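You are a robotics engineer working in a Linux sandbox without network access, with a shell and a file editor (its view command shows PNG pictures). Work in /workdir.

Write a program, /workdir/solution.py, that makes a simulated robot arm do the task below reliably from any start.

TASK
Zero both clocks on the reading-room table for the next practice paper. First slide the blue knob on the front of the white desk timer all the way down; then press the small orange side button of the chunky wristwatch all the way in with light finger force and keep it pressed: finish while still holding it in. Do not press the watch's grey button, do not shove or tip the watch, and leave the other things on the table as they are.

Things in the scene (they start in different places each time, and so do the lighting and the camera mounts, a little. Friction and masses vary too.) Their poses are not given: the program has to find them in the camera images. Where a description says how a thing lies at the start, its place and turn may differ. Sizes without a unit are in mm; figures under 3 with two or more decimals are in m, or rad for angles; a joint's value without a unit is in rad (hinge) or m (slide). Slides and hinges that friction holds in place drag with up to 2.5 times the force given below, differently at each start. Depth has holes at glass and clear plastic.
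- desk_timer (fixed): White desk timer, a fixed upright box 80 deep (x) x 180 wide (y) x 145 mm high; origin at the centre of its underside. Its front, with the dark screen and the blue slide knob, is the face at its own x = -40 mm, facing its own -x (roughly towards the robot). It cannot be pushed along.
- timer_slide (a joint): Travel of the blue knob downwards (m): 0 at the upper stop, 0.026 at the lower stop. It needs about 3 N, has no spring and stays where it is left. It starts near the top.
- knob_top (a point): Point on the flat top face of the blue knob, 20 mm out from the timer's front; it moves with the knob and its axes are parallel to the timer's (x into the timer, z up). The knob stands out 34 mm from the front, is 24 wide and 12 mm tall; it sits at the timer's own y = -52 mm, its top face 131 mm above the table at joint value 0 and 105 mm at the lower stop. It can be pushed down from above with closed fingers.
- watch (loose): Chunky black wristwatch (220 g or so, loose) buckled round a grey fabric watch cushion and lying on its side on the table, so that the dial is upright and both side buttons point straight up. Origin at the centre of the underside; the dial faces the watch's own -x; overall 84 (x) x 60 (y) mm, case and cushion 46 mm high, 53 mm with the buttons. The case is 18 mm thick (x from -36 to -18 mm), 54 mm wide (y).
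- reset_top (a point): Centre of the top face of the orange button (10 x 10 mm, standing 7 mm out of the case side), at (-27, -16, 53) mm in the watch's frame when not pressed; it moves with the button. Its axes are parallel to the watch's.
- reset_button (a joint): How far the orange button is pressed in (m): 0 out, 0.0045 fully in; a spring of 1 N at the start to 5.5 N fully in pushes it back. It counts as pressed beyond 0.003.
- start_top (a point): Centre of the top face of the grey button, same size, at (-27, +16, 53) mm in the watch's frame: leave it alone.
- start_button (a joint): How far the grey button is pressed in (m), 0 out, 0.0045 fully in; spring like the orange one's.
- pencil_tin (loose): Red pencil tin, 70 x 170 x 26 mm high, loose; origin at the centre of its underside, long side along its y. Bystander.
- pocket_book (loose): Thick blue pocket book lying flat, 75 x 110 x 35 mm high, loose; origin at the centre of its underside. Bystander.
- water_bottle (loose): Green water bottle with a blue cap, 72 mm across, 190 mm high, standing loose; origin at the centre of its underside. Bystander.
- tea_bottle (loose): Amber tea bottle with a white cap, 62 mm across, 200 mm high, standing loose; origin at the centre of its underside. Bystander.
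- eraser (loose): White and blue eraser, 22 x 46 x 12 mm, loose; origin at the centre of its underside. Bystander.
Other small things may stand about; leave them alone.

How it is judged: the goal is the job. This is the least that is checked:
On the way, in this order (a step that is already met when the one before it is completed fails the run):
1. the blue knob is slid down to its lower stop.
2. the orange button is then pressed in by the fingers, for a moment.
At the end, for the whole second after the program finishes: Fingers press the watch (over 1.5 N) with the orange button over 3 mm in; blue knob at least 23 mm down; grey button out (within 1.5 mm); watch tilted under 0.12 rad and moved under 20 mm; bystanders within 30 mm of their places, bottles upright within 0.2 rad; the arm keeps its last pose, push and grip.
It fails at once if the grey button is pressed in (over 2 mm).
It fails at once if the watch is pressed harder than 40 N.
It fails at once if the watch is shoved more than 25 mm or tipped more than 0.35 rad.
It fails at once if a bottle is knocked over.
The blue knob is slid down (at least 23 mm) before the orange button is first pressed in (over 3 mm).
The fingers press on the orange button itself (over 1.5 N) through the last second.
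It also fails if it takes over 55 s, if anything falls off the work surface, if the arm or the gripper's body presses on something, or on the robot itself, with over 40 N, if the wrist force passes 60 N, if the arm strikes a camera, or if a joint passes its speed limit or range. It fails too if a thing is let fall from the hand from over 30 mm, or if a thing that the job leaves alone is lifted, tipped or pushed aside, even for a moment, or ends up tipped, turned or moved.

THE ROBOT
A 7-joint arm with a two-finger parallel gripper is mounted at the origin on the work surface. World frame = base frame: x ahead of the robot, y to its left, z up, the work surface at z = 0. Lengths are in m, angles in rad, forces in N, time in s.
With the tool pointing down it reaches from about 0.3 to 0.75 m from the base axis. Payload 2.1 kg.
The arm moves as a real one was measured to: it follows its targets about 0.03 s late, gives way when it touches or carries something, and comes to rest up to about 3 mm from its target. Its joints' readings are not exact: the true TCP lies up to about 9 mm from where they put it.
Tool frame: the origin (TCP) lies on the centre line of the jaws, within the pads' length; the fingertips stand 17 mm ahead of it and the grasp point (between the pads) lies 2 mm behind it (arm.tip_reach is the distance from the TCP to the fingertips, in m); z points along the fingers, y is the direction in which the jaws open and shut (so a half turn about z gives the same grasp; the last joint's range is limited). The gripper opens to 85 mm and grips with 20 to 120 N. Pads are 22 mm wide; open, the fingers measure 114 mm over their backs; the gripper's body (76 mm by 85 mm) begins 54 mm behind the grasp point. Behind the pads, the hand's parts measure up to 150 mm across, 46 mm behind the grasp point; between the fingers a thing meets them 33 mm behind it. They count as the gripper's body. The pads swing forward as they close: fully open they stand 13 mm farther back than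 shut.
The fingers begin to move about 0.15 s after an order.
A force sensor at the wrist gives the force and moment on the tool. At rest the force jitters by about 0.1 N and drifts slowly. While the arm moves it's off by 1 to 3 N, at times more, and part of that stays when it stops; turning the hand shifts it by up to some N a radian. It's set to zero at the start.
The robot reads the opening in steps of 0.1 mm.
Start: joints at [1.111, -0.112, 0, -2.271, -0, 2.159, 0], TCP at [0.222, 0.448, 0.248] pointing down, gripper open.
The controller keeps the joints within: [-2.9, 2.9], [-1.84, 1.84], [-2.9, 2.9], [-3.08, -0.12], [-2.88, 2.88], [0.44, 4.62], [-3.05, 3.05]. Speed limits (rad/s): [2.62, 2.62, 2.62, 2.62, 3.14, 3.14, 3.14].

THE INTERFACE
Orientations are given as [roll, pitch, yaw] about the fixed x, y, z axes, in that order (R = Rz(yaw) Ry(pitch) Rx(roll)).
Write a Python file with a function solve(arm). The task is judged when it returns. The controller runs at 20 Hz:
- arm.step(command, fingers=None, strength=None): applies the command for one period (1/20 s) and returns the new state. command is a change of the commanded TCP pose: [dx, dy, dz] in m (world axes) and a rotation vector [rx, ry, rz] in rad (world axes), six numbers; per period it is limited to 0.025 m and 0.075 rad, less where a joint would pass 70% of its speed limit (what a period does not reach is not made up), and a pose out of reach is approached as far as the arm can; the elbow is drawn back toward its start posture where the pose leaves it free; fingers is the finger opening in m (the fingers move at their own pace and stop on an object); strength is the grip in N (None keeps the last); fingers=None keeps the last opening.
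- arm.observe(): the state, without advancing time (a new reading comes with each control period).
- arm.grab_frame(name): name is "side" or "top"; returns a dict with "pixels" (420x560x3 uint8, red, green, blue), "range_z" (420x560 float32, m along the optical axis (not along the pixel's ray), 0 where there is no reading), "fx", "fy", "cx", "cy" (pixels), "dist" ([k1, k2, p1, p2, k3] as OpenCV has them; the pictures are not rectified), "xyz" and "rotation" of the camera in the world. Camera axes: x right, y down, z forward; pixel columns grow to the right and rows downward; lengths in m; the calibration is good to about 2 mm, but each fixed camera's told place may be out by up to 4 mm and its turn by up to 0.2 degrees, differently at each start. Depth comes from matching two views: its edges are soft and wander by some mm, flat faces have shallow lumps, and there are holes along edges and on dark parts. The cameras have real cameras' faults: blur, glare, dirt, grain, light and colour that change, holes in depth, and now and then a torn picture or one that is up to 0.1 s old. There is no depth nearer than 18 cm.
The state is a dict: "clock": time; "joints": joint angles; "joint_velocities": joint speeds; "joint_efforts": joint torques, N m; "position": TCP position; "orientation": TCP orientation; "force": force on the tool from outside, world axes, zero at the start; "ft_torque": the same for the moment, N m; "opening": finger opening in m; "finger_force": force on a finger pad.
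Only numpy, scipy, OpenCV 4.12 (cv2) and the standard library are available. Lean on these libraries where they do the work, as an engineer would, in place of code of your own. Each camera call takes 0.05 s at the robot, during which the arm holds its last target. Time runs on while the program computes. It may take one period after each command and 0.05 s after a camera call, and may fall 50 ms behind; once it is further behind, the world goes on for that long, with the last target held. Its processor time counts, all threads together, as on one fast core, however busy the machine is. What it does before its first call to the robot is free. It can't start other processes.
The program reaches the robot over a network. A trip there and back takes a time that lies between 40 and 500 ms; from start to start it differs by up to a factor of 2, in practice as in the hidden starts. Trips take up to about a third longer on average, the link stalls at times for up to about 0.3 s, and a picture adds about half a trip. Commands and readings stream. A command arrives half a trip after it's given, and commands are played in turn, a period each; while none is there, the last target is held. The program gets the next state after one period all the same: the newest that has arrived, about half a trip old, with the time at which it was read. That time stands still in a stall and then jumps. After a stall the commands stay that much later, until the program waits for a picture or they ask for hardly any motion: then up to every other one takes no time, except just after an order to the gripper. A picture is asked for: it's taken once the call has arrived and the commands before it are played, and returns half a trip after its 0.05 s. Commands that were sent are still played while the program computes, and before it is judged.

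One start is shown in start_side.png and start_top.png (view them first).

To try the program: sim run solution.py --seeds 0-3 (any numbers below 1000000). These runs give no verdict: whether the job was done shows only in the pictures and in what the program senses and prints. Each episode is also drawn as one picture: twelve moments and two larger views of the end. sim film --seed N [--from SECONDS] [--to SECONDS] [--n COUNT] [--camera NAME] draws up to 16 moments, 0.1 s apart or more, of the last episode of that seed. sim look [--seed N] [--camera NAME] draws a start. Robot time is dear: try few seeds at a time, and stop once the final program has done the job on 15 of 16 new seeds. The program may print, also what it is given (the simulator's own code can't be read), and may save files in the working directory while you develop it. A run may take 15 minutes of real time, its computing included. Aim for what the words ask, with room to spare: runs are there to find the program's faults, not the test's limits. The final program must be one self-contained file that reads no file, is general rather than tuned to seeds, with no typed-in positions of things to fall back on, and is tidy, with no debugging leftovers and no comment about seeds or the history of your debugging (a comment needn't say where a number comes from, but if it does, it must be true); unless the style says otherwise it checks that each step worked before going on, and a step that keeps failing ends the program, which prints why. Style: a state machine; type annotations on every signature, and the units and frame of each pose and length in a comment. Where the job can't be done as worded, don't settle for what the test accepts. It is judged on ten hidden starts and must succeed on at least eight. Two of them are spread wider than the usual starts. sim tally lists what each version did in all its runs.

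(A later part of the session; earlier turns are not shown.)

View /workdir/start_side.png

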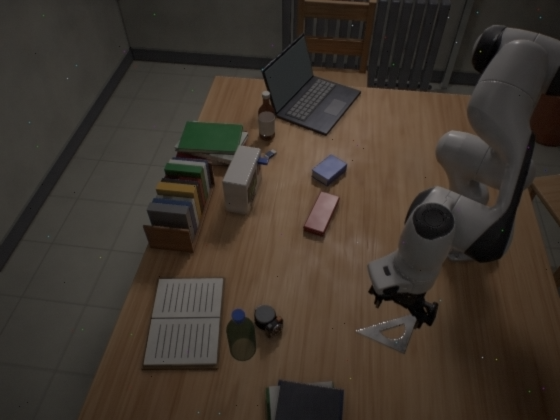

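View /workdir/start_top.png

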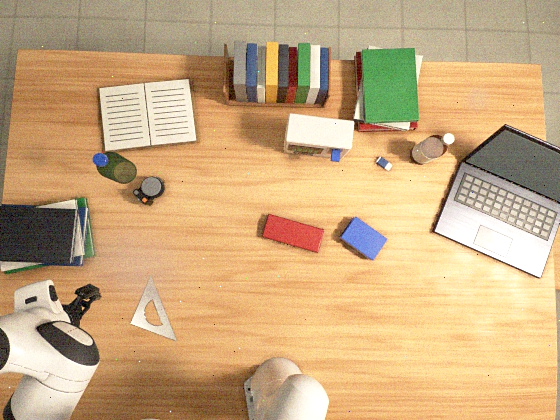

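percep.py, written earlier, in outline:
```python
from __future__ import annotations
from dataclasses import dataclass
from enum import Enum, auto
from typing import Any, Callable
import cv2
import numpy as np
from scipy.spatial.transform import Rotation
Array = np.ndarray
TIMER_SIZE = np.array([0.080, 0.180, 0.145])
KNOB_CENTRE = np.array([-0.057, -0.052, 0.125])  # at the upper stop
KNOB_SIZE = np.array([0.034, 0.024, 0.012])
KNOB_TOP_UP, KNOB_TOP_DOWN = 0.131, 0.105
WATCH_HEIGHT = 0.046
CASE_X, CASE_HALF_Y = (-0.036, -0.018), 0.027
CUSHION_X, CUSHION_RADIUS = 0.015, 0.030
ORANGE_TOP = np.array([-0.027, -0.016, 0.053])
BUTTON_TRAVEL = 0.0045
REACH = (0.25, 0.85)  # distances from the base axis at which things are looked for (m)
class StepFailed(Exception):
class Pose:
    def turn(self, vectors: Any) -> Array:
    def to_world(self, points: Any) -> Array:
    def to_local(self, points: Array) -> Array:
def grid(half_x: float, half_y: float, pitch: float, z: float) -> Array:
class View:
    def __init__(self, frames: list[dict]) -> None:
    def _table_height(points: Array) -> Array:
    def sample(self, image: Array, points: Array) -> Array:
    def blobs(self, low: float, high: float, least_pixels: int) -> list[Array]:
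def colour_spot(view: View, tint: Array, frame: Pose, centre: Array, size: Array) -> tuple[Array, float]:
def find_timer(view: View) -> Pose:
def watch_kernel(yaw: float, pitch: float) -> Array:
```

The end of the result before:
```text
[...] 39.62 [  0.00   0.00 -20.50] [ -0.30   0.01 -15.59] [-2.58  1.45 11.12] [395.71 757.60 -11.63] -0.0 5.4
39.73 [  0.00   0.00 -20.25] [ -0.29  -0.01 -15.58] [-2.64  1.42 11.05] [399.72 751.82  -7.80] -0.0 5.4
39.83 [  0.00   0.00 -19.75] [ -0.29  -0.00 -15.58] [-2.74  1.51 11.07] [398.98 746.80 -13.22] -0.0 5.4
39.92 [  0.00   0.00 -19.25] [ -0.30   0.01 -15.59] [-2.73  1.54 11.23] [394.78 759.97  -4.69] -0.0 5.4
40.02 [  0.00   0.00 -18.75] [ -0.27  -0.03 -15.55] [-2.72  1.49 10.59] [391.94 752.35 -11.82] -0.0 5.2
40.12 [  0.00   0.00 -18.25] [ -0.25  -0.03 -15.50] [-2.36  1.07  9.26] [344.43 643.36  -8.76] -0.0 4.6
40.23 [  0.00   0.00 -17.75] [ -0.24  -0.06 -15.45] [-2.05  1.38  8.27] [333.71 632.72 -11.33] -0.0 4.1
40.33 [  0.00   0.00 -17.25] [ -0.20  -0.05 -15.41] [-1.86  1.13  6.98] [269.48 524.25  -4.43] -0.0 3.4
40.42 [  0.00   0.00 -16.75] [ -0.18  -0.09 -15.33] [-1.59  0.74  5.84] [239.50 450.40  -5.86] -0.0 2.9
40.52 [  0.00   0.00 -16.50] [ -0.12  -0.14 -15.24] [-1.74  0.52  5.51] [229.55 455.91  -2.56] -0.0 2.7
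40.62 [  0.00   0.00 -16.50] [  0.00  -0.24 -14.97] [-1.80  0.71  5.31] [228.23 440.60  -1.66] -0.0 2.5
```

```bash
cd /workdir; cat > hv.py <<'E'
from percep import *
import pickle,sys
fr=pickle.load(open('data/e_0.582.pkl','rb')); L=pickle.load(open('data/log_0.582.pkl','rb'))
v=View([f for f in fr if f['name']=='top']); W=find_watch(v)
s=View([f for f in fr if f['name']=='side2']); t=View([f for f in fr if f['name']=='top2'])
b=W.to_world(ORANGE_TOP)
def px(v,p): return cv2.projectPoints(((p-v.eye)@v.axes)[None],np.zeros(3),np.zeros(3),v.matrix,v.dist)[0].ravel()
out=[]
for vv in(s,t):
  u=px(vv,b).round().astype(int); a=vv.colour[u[1]-60:u[1]+20,u[0]-40:u[0]+40]; a=(255*(a/a.max())**.6).astype(np.uint8)[...,::-1]
  a=cv2.resize(a,None,fx=10,fy=10,interpolation=cv2.INTER_CUBIC)
  for h in (0,.01,.05,.1): cv2.circle(a,tuple(((px(vv,b+[0,0,h])-u+[40.5,60.5])*10).astype(int).tolist()),3,(0,255,0),-1)
  out.append(a)
cv2.imwrite('pics/p.png',np.hstack(out))
# hand envelope
st=[l for l in L if l['tag']=='button'][0]
R=Rotation.from_euler('xyz',st['orientation']).as_matrix()
P=np.vstack([s.points.reshape(-1,3),t.points.reshape(-1,3)]); P=P[np.isfinite(P[:,0])]; P=(P-(b+[0,0,.01]))@R
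for h in np.arange(.02,.32,.015):
  m=(-P[:,2]>h)&(-P[:,2]<h+.015)&(np.hypot(P[:,0],P[:,1])<.11)
  if m.sum()>3: print(round(h,3),m.sum(),np.percentile(P[m,:2],[1,99],axis=0).T.round(3).tolist())
print(st['joints'],st['orientation'])
E
python3 hv.py
```

View /workdir/pics/p.png

```text
watch 0.41 0.35 12.642813682556152 [-0. 10. -0.]
watch 0.38 1.66 17.99788475036621 [-10.   -6.5   0. ]
watch 0.4 3.4 0.3468017578125 [-10.    5.5   0. ]
watch 0.84 0.79 36.16005325317383 [ 2.5 -1.   0. ]
watch 0.35 4.89 9.631186485290527 [10. 10.  0.]
0.02 17 [[0.001, 0.068], [-0.023, 0.006]]
0.035 20 [[-0.008, 0.014], [-0.024, 0.05]]
0.05 47 [[-0.039, 0.017], [-0.04, 0.081]]
0.065 46 [[-0.021, 0.017], [-0.051, 0.063]]
0.08 86 [[-0.02, 0.019], [-0.06, 0.067]]
0.095 63 [[-0.003, 0.019], [-0.057, 0.04]]
0.11 46 [[-0.012, 0.026], [-0.048, 0.063]]
0.125 41 [[-0.004, 0.036], [-0.044, 0.062]]
0.14 46 [[0.021, 0.042], [-0.039, 0.013]]
0.155 46 [[0.029, 0.059], [-0.046, 0.069]]
0.17 36 [[0.037, 0.063], [-0.041, 0.054]]
0.185 120 [[0.03, 0.084], [-0.039, 0.074]]
0.2 565 [[0.024, 0.08], [-0.032, 0.069]]
0.215 198 [[0.026, 0.064], [-0.04, 0.049]]
0.23 99 [[0.027, 0.063], [-0.04, 0.04]]
0.245 75 [[0.023, 0.05], [-0.043, 0.025]]
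0.26 71 [[-0.006, 0.068], [-0.057, 0.027]]
0.275 125 [[-0.069, 0.082], [-0.066, 0.017]]
0.29 226 [[-0.065, 0.083], [-0.07, 0.026]]
0.305 554 [[-0.06, 0.081], [-0.086, 0.023]]
[-0.38336155  0.09900679 -0.15053108 -2.52643349  0.02837999  2.62393311
 -1.34274449] [-3.14157351e+00  8.11905478e-04  7.84911595e-01]
```

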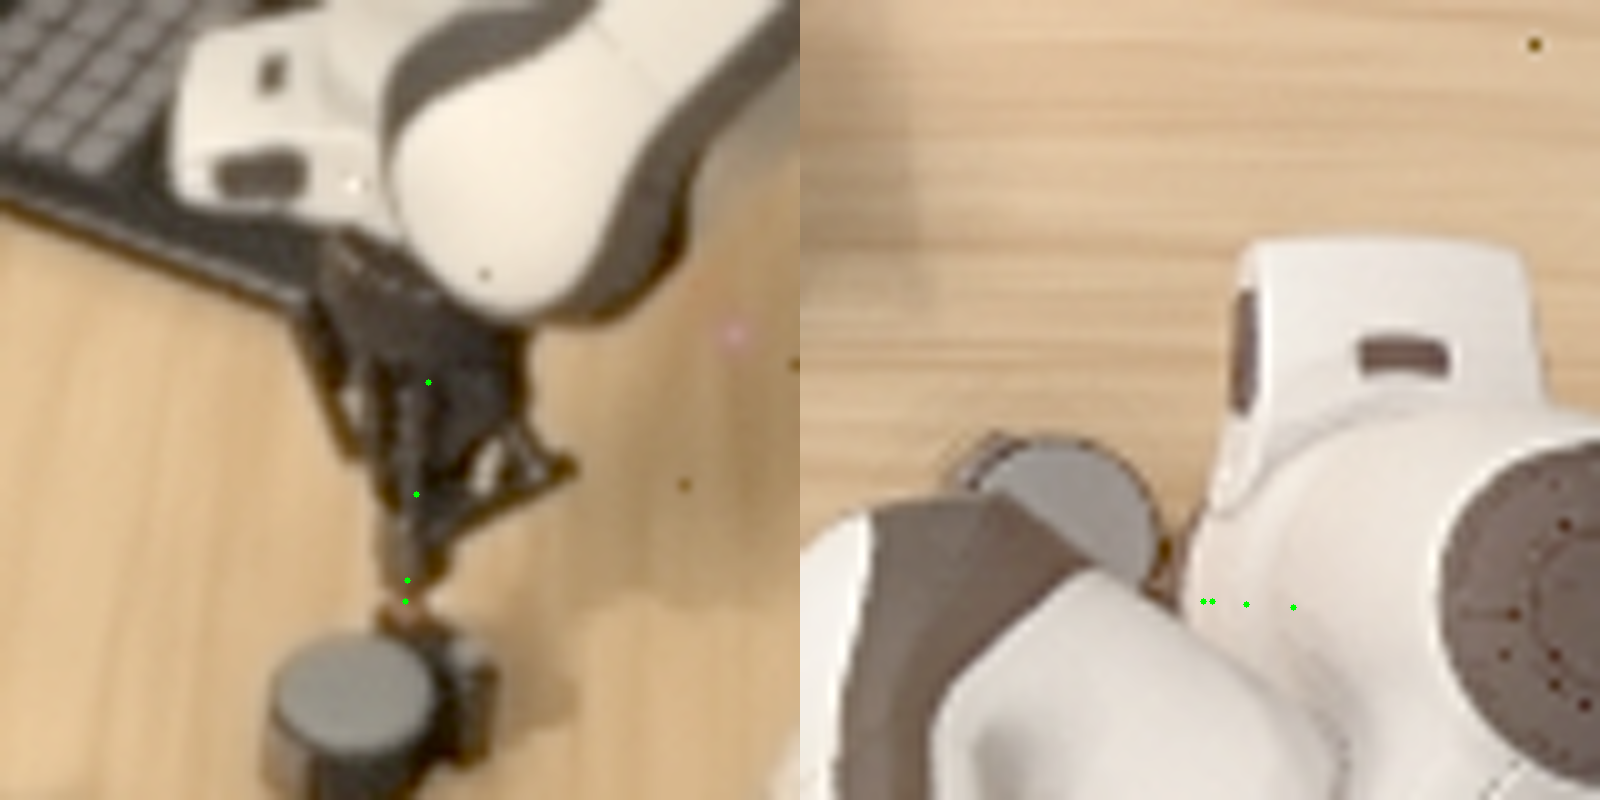

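```bash
cd /workdir; cat > kin.py <<'E'
import numpy as np,pickle
from scipy.spatial.transform import Rotation as Ro
a=[0,0,0,.0825,-.0825,0,.088];d=[.333,0,.316,0,.384,0,0];al=np.array([0,-1,1,1,-1,1,1])*np.pi/2
def fk(q,L=.26):
    T=np.eye(4);ax=[];o=[]
    for i in range(7):
        A=np.eye(4);A[:3,:3]=Ro.from_euler('XZ',[al[i],q[i]]).as_matrix();A[:3,3]=[a[i],-np.sin(al[i])*d[i],np.cos(al[i])*d[i]];T=T@A;ax.append(T[:3,2]);o.append(T[:3,3])
    p=T[:3,3]+T[:3,2]*L
    return p,T[:3,:3],np.vstack([np.cross(ax,p-np.array(o)).T,np.array(ax).T])
l=pickle.load(open('data/log_0.582.pkl','rb'))[-1];p,R,_=fk(l['joints'],0);print((l['tip']-p)@R); L=((l['tip']-p)@R)[2]
def ik(t):
    q=np.array([np.arctan2(t[1],t[0]),0,0,-2.2,0,2.2,0])
    for _ in range(50):
        p,R,J=fk(q,L);q=q+.5*np.linalg.pinv(J)@np.r_[t-p,np.cross(R[:,2],[0,0,-1])]
    return fk(q,L)[2][:3]
rng=np.random.default_rng(0);N=20000
dq=rng.uniform(-1,1,(N,7))*.007;ct=rng.uniform(-1,1,(N,3))*.0035;cr=rng.uniform(-1,1,(N,3))*.0025;eye=np.array([.39,.03,1.25])
def err(t):
    r=t-eye;e=ct+np.cross(cr,r);e=e-r*(e[:,2:]/r[2]);return dq@ik(t).T,e
k0,c0=err(np.array([.62,-.05,.13]));print('tcp',np.percentile(np.linalg.norm(k0,axis=1),[50,99]))
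for t in([.47,.35,.05],[.38,-.35,.05],[.45,0,.05]):
    k,c=err(np.array(t));r=(k+c-k0-c0);X=k0+c0;B=np.linalg.lstsq(X,k+c,rcond=None)[0];r2=k+c-X@B
    f=lambda r:(np.percentile(np.hypot(r[:,0],r[:,1]),[50,95,99.9])*1e3).round(1).tolist()+(np.percentile(abs(r[:,2]),[95,99.9])*1e3).round(1).tolist()
    print(t,'none',f(k+c),'const',f(r),'best linear',f(r2))
E
python3 kin.py
```

```text
[ 8.36345256e-16 -1.74447343e-16  2.80400000e-01]
tcp [0.00474422 0.01000124]
[0.47, 0.35, 0.05] none [5.1, 10.0, 14.0, 5.3, 6.8] const [2.8, 5.6, 7.8, 0.5, 0.6] best linear [1.7, 3.4, 5.0, 0.2, 0.2]
[0.38, -0.35, 0.05] none [4.9, 9.8, 13.6, 4.8, 6.2] const [2.5, 5.3, 7.7, 1.0, 1.2] best linear [1.5, 3.2, 4.7, 0.1, 0.1]
[0.45, 0, 0.05] none [4.6, 9.2, 12.8, 4.3, 5.6] const [1.1, 2.4, 3.5, 1.5, 1.9] best linear [0.7, 1.5, 2.4, 0.2, 0.3]
```

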